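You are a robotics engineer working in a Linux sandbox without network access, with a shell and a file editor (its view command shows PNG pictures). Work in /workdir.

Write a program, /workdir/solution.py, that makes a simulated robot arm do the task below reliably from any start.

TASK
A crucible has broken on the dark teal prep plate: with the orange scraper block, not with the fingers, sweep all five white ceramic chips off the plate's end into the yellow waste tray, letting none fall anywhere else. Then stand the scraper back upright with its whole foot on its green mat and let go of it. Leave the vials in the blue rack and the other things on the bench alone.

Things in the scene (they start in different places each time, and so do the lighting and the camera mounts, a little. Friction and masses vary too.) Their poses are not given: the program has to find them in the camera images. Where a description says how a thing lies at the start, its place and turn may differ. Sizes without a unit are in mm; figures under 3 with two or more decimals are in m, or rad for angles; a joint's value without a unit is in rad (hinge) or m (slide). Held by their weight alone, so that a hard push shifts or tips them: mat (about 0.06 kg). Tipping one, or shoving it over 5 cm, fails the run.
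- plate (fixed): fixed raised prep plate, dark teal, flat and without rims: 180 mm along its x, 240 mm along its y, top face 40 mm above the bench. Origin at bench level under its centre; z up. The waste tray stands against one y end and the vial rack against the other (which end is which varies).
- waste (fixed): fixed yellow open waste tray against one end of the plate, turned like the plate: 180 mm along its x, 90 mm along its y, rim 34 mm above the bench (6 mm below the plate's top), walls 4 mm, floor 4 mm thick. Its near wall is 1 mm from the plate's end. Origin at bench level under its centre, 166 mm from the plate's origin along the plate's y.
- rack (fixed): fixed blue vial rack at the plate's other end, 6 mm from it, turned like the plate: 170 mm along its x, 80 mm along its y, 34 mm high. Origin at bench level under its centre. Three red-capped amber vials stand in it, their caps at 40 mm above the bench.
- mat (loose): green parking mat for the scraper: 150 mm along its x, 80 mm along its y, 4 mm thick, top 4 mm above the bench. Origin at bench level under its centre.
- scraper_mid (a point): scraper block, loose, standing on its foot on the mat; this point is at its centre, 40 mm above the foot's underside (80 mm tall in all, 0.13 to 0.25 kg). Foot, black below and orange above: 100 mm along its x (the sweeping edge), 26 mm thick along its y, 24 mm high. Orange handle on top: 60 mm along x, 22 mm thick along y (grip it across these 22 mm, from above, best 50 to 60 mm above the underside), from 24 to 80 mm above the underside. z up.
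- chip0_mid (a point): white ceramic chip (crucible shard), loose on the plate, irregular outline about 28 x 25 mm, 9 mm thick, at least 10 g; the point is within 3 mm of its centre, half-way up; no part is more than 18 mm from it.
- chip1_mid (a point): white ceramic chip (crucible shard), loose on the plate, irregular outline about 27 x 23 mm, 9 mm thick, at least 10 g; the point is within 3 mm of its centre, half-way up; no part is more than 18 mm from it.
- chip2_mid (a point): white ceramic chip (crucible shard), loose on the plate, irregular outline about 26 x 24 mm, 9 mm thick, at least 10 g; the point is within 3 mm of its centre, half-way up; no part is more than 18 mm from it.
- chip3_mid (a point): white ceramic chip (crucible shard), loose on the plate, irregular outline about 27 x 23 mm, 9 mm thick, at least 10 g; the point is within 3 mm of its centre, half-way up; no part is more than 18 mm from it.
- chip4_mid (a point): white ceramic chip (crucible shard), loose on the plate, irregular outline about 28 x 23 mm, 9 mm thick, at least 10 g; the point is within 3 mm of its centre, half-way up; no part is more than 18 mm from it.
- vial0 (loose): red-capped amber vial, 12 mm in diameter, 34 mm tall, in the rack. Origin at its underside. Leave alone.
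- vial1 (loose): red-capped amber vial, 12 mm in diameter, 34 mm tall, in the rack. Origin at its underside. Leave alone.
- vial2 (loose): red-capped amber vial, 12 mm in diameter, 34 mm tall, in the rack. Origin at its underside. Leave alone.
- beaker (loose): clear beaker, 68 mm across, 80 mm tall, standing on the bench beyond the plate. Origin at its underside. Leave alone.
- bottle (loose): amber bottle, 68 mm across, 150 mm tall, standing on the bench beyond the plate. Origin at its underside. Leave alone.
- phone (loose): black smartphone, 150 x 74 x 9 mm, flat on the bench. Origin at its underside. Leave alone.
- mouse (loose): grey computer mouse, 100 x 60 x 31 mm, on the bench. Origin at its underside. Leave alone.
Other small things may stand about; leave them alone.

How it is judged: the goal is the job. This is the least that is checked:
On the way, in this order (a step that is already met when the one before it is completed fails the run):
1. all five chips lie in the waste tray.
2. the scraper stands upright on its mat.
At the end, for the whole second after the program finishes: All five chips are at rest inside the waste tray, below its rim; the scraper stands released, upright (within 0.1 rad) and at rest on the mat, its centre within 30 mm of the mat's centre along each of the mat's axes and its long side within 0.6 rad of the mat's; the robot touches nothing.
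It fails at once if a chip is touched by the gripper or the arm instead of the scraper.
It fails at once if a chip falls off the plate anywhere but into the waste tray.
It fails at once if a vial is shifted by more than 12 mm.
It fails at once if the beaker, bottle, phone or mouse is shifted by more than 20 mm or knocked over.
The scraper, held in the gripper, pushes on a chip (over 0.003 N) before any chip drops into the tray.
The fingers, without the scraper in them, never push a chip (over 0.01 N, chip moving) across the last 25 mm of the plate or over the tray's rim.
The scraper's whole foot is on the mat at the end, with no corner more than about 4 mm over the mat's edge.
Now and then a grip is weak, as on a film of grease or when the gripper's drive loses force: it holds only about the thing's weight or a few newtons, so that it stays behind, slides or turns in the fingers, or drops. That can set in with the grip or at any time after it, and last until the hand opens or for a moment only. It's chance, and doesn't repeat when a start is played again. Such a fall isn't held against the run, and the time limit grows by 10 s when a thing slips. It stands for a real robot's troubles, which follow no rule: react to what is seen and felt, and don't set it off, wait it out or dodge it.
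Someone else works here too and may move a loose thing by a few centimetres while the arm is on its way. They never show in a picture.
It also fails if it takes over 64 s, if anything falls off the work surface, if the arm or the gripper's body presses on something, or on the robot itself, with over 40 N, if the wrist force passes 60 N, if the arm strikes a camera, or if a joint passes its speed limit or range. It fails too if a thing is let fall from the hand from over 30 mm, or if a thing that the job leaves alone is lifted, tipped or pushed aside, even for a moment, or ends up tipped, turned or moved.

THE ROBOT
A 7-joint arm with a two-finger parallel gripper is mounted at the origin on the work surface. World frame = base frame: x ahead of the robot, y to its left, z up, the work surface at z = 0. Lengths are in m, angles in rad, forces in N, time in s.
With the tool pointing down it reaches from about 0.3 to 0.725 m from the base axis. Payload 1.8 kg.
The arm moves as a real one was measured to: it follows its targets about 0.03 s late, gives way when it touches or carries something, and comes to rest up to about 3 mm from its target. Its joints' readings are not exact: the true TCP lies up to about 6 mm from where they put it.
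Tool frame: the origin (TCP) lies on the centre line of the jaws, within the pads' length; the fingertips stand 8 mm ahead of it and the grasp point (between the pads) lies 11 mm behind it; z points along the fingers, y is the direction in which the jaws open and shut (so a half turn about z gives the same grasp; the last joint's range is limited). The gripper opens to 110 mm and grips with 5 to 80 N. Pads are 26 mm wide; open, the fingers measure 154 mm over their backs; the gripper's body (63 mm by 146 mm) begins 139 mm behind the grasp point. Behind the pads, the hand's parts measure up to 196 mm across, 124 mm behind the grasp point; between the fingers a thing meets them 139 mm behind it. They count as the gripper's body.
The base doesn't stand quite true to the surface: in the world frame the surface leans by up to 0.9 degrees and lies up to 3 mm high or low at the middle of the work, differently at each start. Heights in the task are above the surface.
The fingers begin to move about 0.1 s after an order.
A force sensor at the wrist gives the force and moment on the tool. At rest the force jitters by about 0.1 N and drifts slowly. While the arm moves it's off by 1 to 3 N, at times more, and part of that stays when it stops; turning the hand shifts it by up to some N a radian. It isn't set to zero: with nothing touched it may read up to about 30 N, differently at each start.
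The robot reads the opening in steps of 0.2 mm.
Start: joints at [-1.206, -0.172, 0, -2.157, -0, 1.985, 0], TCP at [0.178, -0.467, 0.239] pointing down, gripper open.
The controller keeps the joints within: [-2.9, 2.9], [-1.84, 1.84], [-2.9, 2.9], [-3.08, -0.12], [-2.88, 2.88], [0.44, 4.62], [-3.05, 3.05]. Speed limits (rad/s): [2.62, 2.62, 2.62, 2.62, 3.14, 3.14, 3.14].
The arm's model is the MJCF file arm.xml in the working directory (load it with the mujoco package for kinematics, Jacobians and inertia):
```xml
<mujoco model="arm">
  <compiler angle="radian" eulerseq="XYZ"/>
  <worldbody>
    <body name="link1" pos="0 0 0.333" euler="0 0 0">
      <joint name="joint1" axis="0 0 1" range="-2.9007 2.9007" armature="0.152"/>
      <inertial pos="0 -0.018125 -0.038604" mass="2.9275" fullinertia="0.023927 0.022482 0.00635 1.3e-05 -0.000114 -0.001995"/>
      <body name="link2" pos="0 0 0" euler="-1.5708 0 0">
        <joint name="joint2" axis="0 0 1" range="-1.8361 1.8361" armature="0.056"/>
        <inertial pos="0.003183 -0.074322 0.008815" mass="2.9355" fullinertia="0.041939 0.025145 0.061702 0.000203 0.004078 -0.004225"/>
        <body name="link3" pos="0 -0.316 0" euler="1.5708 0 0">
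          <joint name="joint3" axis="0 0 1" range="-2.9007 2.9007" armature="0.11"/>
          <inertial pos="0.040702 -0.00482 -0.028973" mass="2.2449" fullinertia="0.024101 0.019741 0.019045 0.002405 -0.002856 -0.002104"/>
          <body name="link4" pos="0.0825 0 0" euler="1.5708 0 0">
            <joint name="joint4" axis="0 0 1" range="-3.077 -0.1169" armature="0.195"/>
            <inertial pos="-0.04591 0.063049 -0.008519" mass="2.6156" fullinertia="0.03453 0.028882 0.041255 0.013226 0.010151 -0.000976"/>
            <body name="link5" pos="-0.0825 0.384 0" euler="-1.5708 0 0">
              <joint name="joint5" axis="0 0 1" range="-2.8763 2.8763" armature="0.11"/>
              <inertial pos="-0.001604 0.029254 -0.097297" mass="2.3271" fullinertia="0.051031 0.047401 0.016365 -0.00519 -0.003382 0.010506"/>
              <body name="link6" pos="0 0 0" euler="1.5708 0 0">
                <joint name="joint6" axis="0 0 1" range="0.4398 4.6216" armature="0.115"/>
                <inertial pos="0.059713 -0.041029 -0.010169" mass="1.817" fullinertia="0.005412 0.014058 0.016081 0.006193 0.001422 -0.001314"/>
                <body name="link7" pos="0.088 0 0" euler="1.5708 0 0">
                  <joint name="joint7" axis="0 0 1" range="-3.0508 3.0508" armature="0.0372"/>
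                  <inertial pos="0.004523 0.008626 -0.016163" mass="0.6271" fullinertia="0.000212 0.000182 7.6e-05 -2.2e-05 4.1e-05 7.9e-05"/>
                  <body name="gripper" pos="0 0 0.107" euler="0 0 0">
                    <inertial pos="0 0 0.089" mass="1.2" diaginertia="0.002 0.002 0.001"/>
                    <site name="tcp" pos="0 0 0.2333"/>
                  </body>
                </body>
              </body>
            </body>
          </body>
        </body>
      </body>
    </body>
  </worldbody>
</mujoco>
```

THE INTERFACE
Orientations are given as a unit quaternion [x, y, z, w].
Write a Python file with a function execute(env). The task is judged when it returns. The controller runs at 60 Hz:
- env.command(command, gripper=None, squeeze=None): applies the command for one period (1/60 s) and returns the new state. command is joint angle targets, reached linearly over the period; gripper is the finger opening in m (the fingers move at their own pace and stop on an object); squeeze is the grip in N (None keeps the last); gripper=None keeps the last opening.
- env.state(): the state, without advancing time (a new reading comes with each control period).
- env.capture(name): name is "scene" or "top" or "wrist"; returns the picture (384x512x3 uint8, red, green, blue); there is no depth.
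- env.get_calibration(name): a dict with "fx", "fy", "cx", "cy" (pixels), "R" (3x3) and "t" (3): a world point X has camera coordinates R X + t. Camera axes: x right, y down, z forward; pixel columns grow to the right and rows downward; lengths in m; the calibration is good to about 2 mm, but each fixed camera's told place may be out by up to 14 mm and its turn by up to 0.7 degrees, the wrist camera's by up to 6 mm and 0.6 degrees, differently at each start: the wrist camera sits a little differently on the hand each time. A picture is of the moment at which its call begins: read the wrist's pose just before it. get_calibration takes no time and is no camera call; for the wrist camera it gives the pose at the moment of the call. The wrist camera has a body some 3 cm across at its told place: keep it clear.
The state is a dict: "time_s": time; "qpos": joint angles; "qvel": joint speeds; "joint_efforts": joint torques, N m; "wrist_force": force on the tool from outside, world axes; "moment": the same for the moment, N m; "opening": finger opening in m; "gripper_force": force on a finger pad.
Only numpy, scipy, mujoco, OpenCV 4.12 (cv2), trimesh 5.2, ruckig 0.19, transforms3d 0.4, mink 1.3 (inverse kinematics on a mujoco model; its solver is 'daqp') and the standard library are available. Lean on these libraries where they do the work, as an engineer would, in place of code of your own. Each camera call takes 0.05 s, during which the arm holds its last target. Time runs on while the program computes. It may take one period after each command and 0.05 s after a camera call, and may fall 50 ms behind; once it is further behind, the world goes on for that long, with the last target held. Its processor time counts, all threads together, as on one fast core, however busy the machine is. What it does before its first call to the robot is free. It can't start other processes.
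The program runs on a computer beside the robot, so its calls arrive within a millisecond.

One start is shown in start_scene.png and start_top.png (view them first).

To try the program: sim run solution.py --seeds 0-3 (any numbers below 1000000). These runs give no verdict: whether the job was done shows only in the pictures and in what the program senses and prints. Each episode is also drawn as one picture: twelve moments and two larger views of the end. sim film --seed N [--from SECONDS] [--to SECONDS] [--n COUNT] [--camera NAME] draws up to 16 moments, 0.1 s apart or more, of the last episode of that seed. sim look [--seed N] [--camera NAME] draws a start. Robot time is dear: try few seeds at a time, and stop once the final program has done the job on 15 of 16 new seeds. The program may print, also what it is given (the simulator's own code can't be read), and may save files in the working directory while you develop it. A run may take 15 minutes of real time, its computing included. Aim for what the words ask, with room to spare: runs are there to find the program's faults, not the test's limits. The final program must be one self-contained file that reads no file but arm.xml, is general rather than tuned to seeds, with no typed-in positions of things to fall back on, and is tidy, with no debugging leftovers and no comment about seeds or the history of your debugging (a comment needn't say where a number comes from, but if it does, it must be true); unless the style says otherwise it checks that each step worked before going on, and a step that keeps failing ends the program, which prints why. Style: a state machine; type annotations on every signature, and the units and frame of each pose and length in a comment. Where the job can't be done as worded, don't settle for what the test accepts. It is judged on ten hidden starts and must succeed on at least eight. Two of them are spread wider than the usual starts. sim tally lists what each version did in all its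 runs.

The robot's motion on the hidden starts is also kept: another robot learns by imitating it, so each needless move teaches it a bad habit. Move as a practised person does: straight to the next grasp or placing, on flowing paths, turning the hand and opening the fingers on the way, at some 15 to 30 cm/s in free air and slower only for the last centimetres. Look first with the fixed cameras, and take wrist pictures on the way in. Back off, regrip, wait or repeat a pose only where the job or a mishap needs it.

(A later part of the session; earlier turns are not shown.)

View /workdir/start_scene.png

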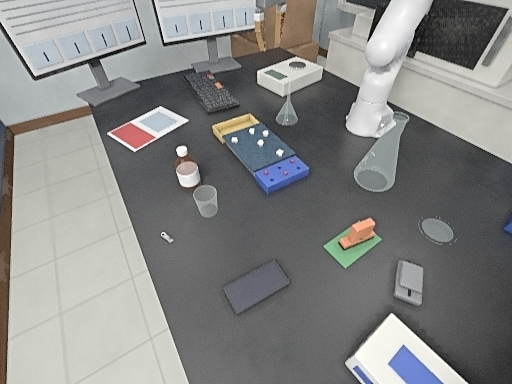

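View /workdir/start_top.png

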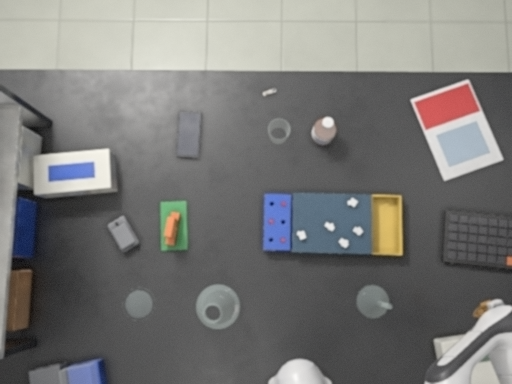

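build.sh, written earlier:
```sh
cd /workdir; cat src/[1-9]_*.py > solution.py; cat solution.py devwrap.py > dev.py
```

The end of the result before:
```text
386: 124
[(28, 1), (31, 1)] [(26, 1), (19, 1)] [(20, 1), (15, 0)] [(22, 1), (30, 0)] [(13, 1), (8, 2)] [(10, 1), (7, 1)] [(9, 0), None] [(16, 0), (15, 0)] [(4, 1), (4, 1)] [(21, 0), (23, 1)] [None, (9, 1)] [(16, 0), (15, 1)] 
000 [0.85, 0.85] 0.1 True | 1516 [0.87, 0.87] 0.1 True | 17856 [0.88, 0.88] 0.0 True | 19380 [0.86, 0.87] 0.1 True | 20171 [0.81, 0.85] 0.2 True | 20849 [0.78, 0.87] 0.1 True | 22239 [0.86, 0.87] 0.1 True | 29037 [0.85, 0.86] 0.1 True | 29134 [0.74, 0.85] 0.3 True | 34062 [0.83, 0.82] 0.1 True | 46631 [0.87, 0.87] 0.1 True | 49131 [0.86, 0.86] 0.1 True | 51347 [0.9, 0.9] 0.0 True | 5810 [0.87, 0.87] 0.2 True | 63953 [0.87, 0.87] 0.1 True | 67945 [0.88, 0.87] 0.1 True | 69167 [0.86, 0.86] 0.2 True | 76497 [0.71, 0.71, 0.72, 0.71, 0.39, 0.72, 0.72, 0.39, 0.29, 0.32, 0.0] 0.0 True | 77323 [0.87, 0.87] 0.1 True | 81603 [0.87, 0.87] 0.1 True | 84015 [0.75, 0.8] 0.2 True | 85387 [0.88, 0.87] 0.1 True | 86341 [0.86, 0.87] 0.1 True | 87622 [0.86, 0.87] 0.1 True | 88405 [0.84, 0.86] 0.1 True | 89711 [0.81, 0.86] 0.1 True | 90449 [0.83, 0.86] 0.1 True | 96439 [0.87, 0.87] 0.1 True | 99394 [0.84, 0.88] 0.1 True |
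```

```bash
cd /workdir; sed -n 386p solution.py
```

```text
    # Tilts (rad, about x and y) and how far from them it may be: resting on its foot, side or end, then propped up any way.
```

```bash
cd /workdir; sed -i 's/# Tilts (rad, about x and y) and how far from them it may be: resting on its foot, side or end, then propped up any way./# Tilts about x and y, each with its play (rad): resting on its foot, side or end, then propped up any way./' src/2_vision.py; sh build.sh; md5sum solution.py; sim run solution.py --seeds 1000-1007 | tee f1.txt | grep -v printed | awk '/^seed/{printf "\n%s ",$0;next}{gsub(/^ +/,"");gsub(/peaks.*: \{/,"{");printf "| %s ",$0}'
```

```text
8df230afbac6544fdb268543f83b9ccf  solution.py

seed 1000: ran (16.32 s) | {'wrist_N': 8.07, 'joint_speed': 0.44} | 0.0 s  SURVEY | 3.3 s  APPROACH | 4.6 s  GRASP | 5.3 s  CARRY | 8.0 s  SWEEP | 9.2 s  CARRY | 10.6 s  SWEEP | 11.2 s  PARK | 14.0 s  CHECK | Done: the plate is clear and the scraper stands on its mat. 
seed 1001: ran (16.85 s) | {'wrist_N': 6.5, 'joint_speed': 0.48} | 0.0 s  SURVEY | 3.0 s  APPROACH | 4.4 s  GRASP | 5.1 s  CARRY | 8.2 s  SWEEP | 9.5 s  CARRY | 10.9 s  SWEEP | 11.6 s  PARK | 14.5 s  CHECK | Done: the plate is clear and the scraper stands on its mat. 
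seed 1002: ran (17.7 s) | {'wrist_N': 7.94, 'joint_speed': 0.27} | 0.0 s  SURVEY | 3.1 s  APPROACH | 4.5 s  GRASP | 5.2 s  CARRY | 7.4 s  SWEEP | 8.5 s  CARRY | 10.3 s  SWEEP | 11.7 s  PARK | 15.3 s  CHECK | Done: the plate is clear and the scraper stands on its mat. 
seed 1003: ran (18.27 s) | {'wrist_N': 7.17, 'joint_speed': 0.36} | 0.0 s  SURVEY | 3.6 s  APPROACH | 4.9 s  GRASP | 5.6 s  CARRY | 9.0 s  SWEEP | 10.0 s  CARRY | 11.6 s  SWEEP | 12.6 s  PARK | 15.9 s  CHECK | Done: the plate is clear and the scraper stands on its mat. 
seed 1004: ran (17.02 s) | {'wrist_N': 7.11, 'joint_speed': 0.28} | 0.0 s  SURVEY | 2.9 s  APPROACH | 4.2 s  GRASP | 4.9 s  CARRY | 7.0 s  SWEEP | 8.2 s  CARRY | 9.9 s  SWEEP | 11.1 s  PARK | 14.7 s  CHECK | Done: the plate is clear and the scraper stands on its mat. 
seed 1005: ran (16.62 s) | {'wrist_N': 8.71, 'joint_speed': 0.42} | 0.0 s  SURVEY | 2.9 s  APPROACH | 4.3 s  GRASP | 5.0 s  CARRY | 7.0 s  SWEEP | 8.2 s  CARRY | 9.8 s  SWEEP | 10.6 s  PARK | 14.3 s  CHECK | Done: the plate is clear and the scraper stands on its mat. 
seed 1006: ran (17.18 s) | {'wrist_N': 7.52, 'joint_speed': 0.35} | 0.0 s  SURVEY | 2.9 s  APPROACH | 4.2 s  GRASP | 4.9 s  CARRY | 8.0 s  SWEEP | 9.0 s  CARRY | 10.7 s  SWEEP | 12.0 s  PARK | 14.8 s  CHECK | Done: the plate is clear and the scraper stands on its mat. 
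seed 1007: ran (18.07 s) | {'wrist_N': 7.61, 'joint_speed': 0.48} | 0.0 s  SURVEY | 3.5 s  APPROACH | 4.8 s  GRASP | 5.5 s  CARRY | 7.8 s  SWEEP | 9.1 s  CARRY | 10.7 s  SWEEP | 11.7 s  PARK | 15.7 s  CHECK | Done: the plate is clear and the scraper stands on its mat. 
seed 1000 drawn, picture: /workdir/pics/film_53_1000.png 
seed 1001 drawn, picture: /workdir/pics/film_53_1001.png 
seed 1002 drawn, picture: /workdir/pics/film_53_1002.png 
seed 1003 drawn, picture: /workdir/pics/film_53_1003.png 
seed 1004 drawn, picture: /workdir/pics/film_53_1004.png 
seed 1005 drawn, picture: /workdir/pics/film_53_1005.png 
seed 1006 drawn, picture: /workdir/pics/film_53_1006.png 
seed 1007 drawn, picture: /workdir/pics/film_53_1007.png | 8 run
```

```bash
cd /workdir; sim run solution.py --seeds 1008-1015 | tee f2.txt | grep -v -e printed -e drawn | awk '/^seed/{printf "\n%s ",$0;next}{gsub(/^ +/,"");gsub(/peaks.*: \{/,"{");printf "| %s ",$0}'
cat > ends.py <<'E'
import re,sys,cv2,numpy as np
t=''.join(open(f).read() for f in sys.argv[1:]);out=[]
for s,f in re.findall(r'seed (\d+) drawn, picture: (\S+)',t):
    im=cv2.imread(f);top=im[675:,600:];w=im[675:,:600]
    m=cv2.inRange(cv2.cvtColor(top,cv2.COLOR_BGR2HSV),(19,90,120),(38,255,255));n,l,st,c=cv2.connectedComponentsWithStats(m);k=1+st[1:,4].argmax()
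    a=cv2.resize(cv2.getRectSubPix(top,(70,90),tuple(c[k])),(280,360),interpolation=cv2.INTER_CUBIC)
    out.append(cv2.putText(np.hstack([a,w[20:380,180:390]]),s,(4,20),0,.7,(0,0,255),2))
cv2.imwrite('pics/ends.png',np.vstack([np.hstack(out[i:i+4]) for i in range(0,len(out),4)]))
E
python ends.py f1.txt f2.txt
```

View /workdir/pics/ends.png

```text

seed 1008: ran (17.48 s) | {'wrist_N': 8.45, 'joint_speed': 0.51} | 0.0 s  SURVEY | 3.4 s  APPROACH | 4.7 s  GRASP | 5.4 s  CARRY | 7.8 s  SWEEP | 8.9 s  CARRY | 10.4 s  SWEEP | 11.2 s  PARK | 15.1 s  CHECK | Done: the plate is clear and the scraper stands on its mat. 
seed 1009: ran (16.47 s) | {'wrist_N': 6.86, 'joint_speed': 0.34} | 0.0 s  SURVEY | 3.1 s  APPROACH | 4.4 s  GRASP | 5.1 s  CARRY | 6.9 s  SWEEP | 8.1 s  CARRY | 9.7 s  SWEEP | 10.9 s  PARK | 14.1 s  CHECK | Done: the plate is clear and the scraper stands on its mat. 
seed 1010: ran (18.12 s) | {'wrist_N': 7.79, 'joint_speed': 0.6} | 0.0 s  SURVEY | 3.1 s  APPROACH | 4.4 s  GRASP | 5.1 s  CARRY | 7.5 s  SWEEP | 8.8 s  CARRY | 10.6 s  SWEEP | 11.8 s  PARK | 15.8 s  CHECK | Done: the plate is clear and the scraper stands on its mat. 
seed 1011: ran (16.85 s) | {'wrist_N': 8.16, 'joint_speed': 0.39} | 0.0 s  SURVEY | 3.1 s  APPROACH | 4.3 s  GRASP | 5.0 s  CARRY | 7.4 s  SWEEP | 8.3 s  CARRY | 9.9 s  SWEEP | 11.0 s  PARK | 14.5 s  CHECK | Done: the plate is clear and the scraper stands on its mat. 
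seed 1012: ran (18.65 s) | {'wrist_N': 7.52, 'joint_speed': 0.45} | 0.0 s  SURVEY | 3.5 s  APPROACH | 4.7 s  GRASP | 5.4 s  CARRY | 8.0 s  SWEEP | 9.2 s  CARRY | 10.9 s  SWEEP | 12.2 s  PARK | 16.3 s  CHECK | Done: the plate is clear and the scraper stands on its mat. 
seed 1013: ran (16.7 s) | {'wrist_N': 7.57, 'joint_speed': 0.35} | 0.0 s  SURVEY | 3.0 s  APPROACH | 4.3 s  GRASP | 5.0 s  CARRY | 7.7 s  SWEEP | 9.0 s  CARRY | 10.7 s  SWEEP | 11.8 s  PARK | 14.3 s  CHECK | Done: the plate is clear and the scraper stands on its mat. 
seed 1014: ran (16.87 s) | {'wrist_N': 7.81, 'joint_speed': 0.52} | 0.0 s  SURVEY | 3.1 s  APPROACH | 4.4 s  GRASP | 5.1 s  CARRY | 7.0 s  SWEEP | 8.2 s  CARRY | 9.9 s  SWEEP | 10.8 s  PARK | 14.5 s  CHECK | Done: the plate is clear and the scraper stands on its mat. 
seed 1015: ran (17.72 s) | {'wrist_N': 8.23, 'joint_speed': 0.27} | 0.0 s  SURVEY | 3.2 s  APPROACH | 4.4 s  GRASP | 5.1 s  CARRY | 8.3 s  SWEEP | 9.5 s  CARRY | 11.3 s  SWEEP | 12.5 s  PARK | 15.4 s  CHECK | Done: the plate is clear and the scraper stands on its mat. | 8 run
```

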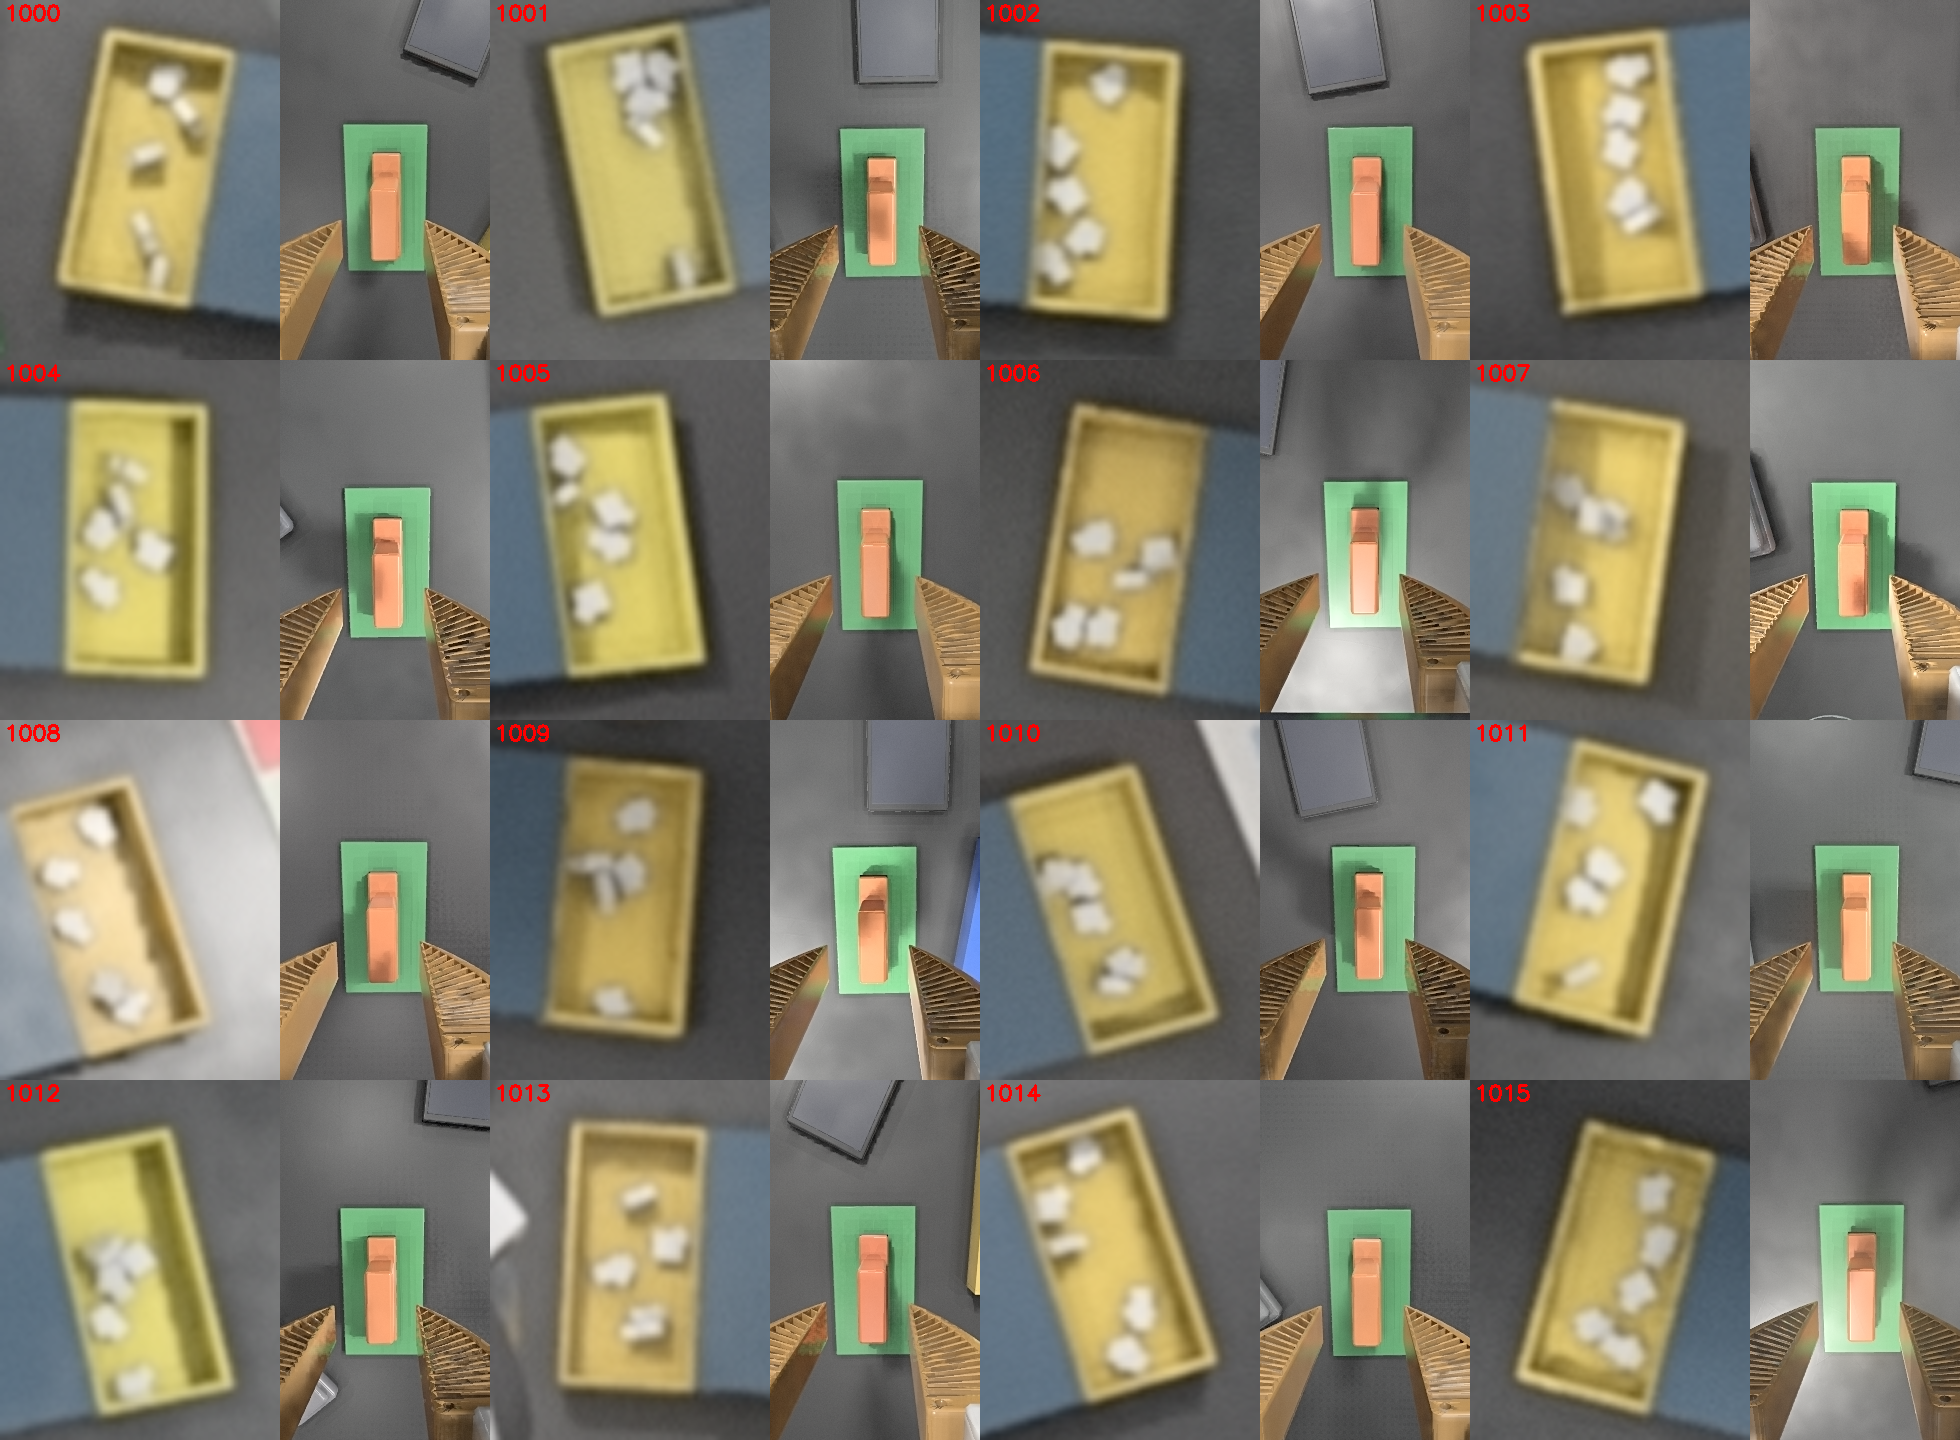

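```bash
cd /workdir; for a in "1003 13.3" "1007 12.4" "1012 12.9" "1013 12.5"; do set -- $a; sim film --seed $1 --from $2 --to $(python -c "print($2+.6)") --n 4 --camera wrist; done > fl.txt; python - <<'E'
import re,cv2,numpy as np
ims=[cv2.imread(f) for f in re.findall(r'picture: (\S+)',open('/workdir/fl.txt').read())];print([i.shape for i in ims])
cv2.imwrite('/workdir/pics/z.png',np.vstack(ims))
E
sim tally | tail -25; md5sum solution.py; python - <<'E'
import ast
src=open('/workdir/solution.py').read();t=ast.parse(src)
print('unannotated',[n.name for n in ast.walk(t) if isinstance(n,ast.FunctionDef) and (n.returns is None or any(a.annotation is None and a.arg!='self' for a in n.args.args))])
import re
names=[x.id for n in t.body if isinstance(n,ast.Assign) for y in n.targets for x in ast.walk(y) if isinstance(x,ast.Name)]+[n.name for n in ast.walk(t) if isinstance(n,ast.FunctionDef)]
print('unused',[n for n in names if len(re.findall(r'\b'+n+r'\b',src))<2],len(src.splitlines()),re.findall('(?i)seed|debug',src))
E
```

View /workdir/pics/z.png

```text
[(900, 1200, 3), (900, 1200, 3), (900, 1200, 3), (900, 1200, 3)]
versions 1-7: 28 runs
version 8, inj_d.py: 1 runs, on seeds 16; peak wrist force 6 N, highest fall 14 mm, largest shift of a thing to be left alone 0 mm
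version 9, inj_e.py: 1 runs, on seeds 17; peak wrist force 10 N, highest fall 15 mm, largest shift of a thing to be left alone 0 mm
version 10, inj_f.py: 1 runs, on seeds 18; peak wrist force 8 N, highest fall 16 mm, largest shift of a thing to be left alone 0 mm
version 11, inj_g.py: 1 runs, on seeds 19; peak wrist force 7 N, highest fall 31 mm, largest shift of a thing to be left alone 4 mm
version 12, inj_c.py: 2 runs, on seeds 20-21; peak wrist force 9 N, highest fall 15 mm, largest shift of a thing to be left alone 0 mm
version 13, inj_h.py: 2 runs, on seeds 22-23; peak wrist force 10 N, highest fall 53 mm, largest shift of a thing to be left alone 0 mm
version 14, inj_i.py: 2 runs, on seeds 24-25; peak wrist force 9 N, highest fall 15 mm, largest shift of a thing to be left alone 0 mm
version 15, inj_j.py: 1 runs, on seeds 26; peak wrist force 6 N, highest fall 29 mm, largest shift of a thing to be left alone 0 mm
version 16, inj_j.py: 1 runs, on seeds 26; peak wrist force 8 N, highest fall 29 mm, largest shift of a thing to be left alone 0 mm
version 17, inj_d.py: 2 runs, on seeds 27-28; peak wrist force 8 N, highest fall 15 mm, largest shift of a thing to be left alone 0 mm
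version 18, inj_m.py: 3 runs, on seeds 29-31; peak wrist force 19 N, highest fall 15 mm, largest shift of a thing to be left alone 0 mm
version 19, solution.py as it stands: 16 runs, on seeds 1000-1015; peak wrist force 9 N, highest fall 16 mm, largest shift of a thing to be left alone 0 mm
8df230afbac6544fdb268543f83b9ccf  solution.py
unannotated []
unused ['execute', '__matmul__'] 1347 []
```

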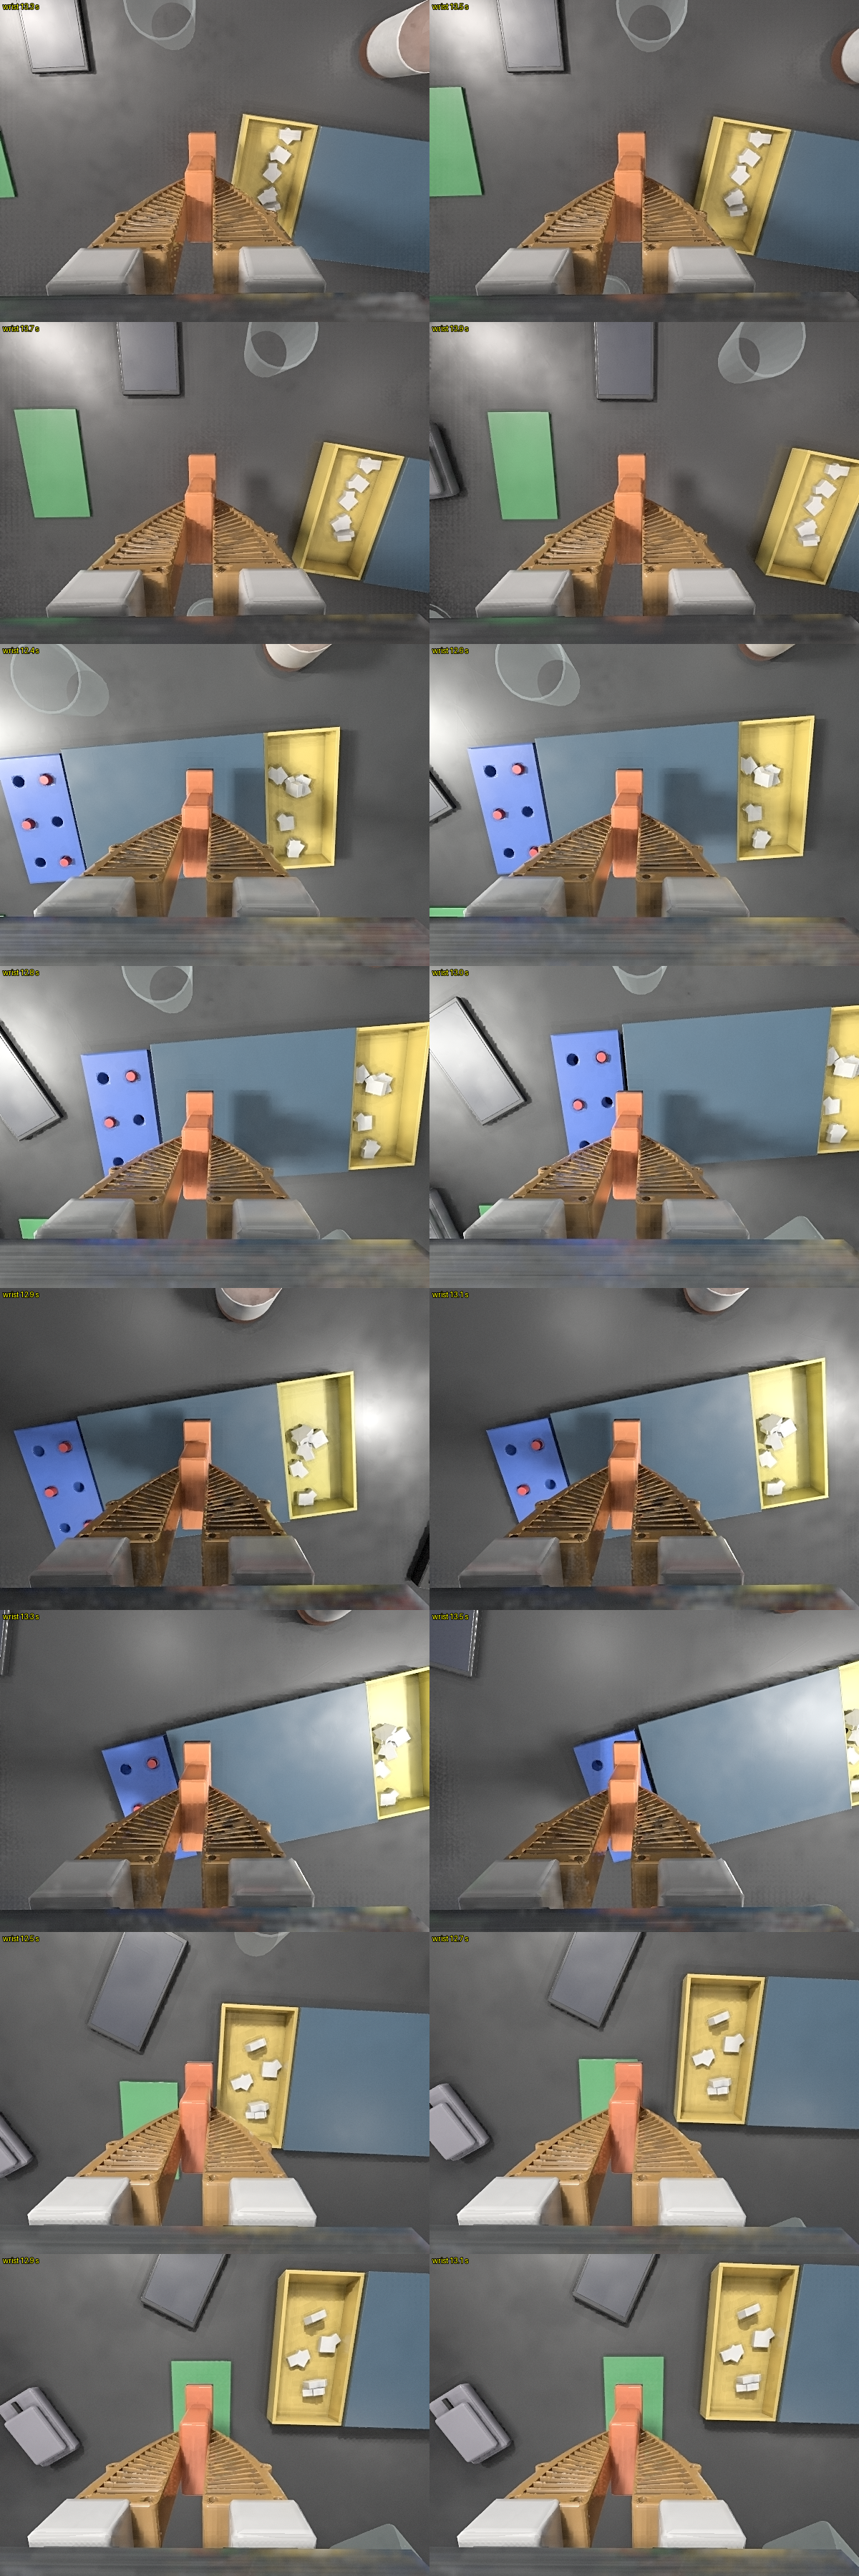

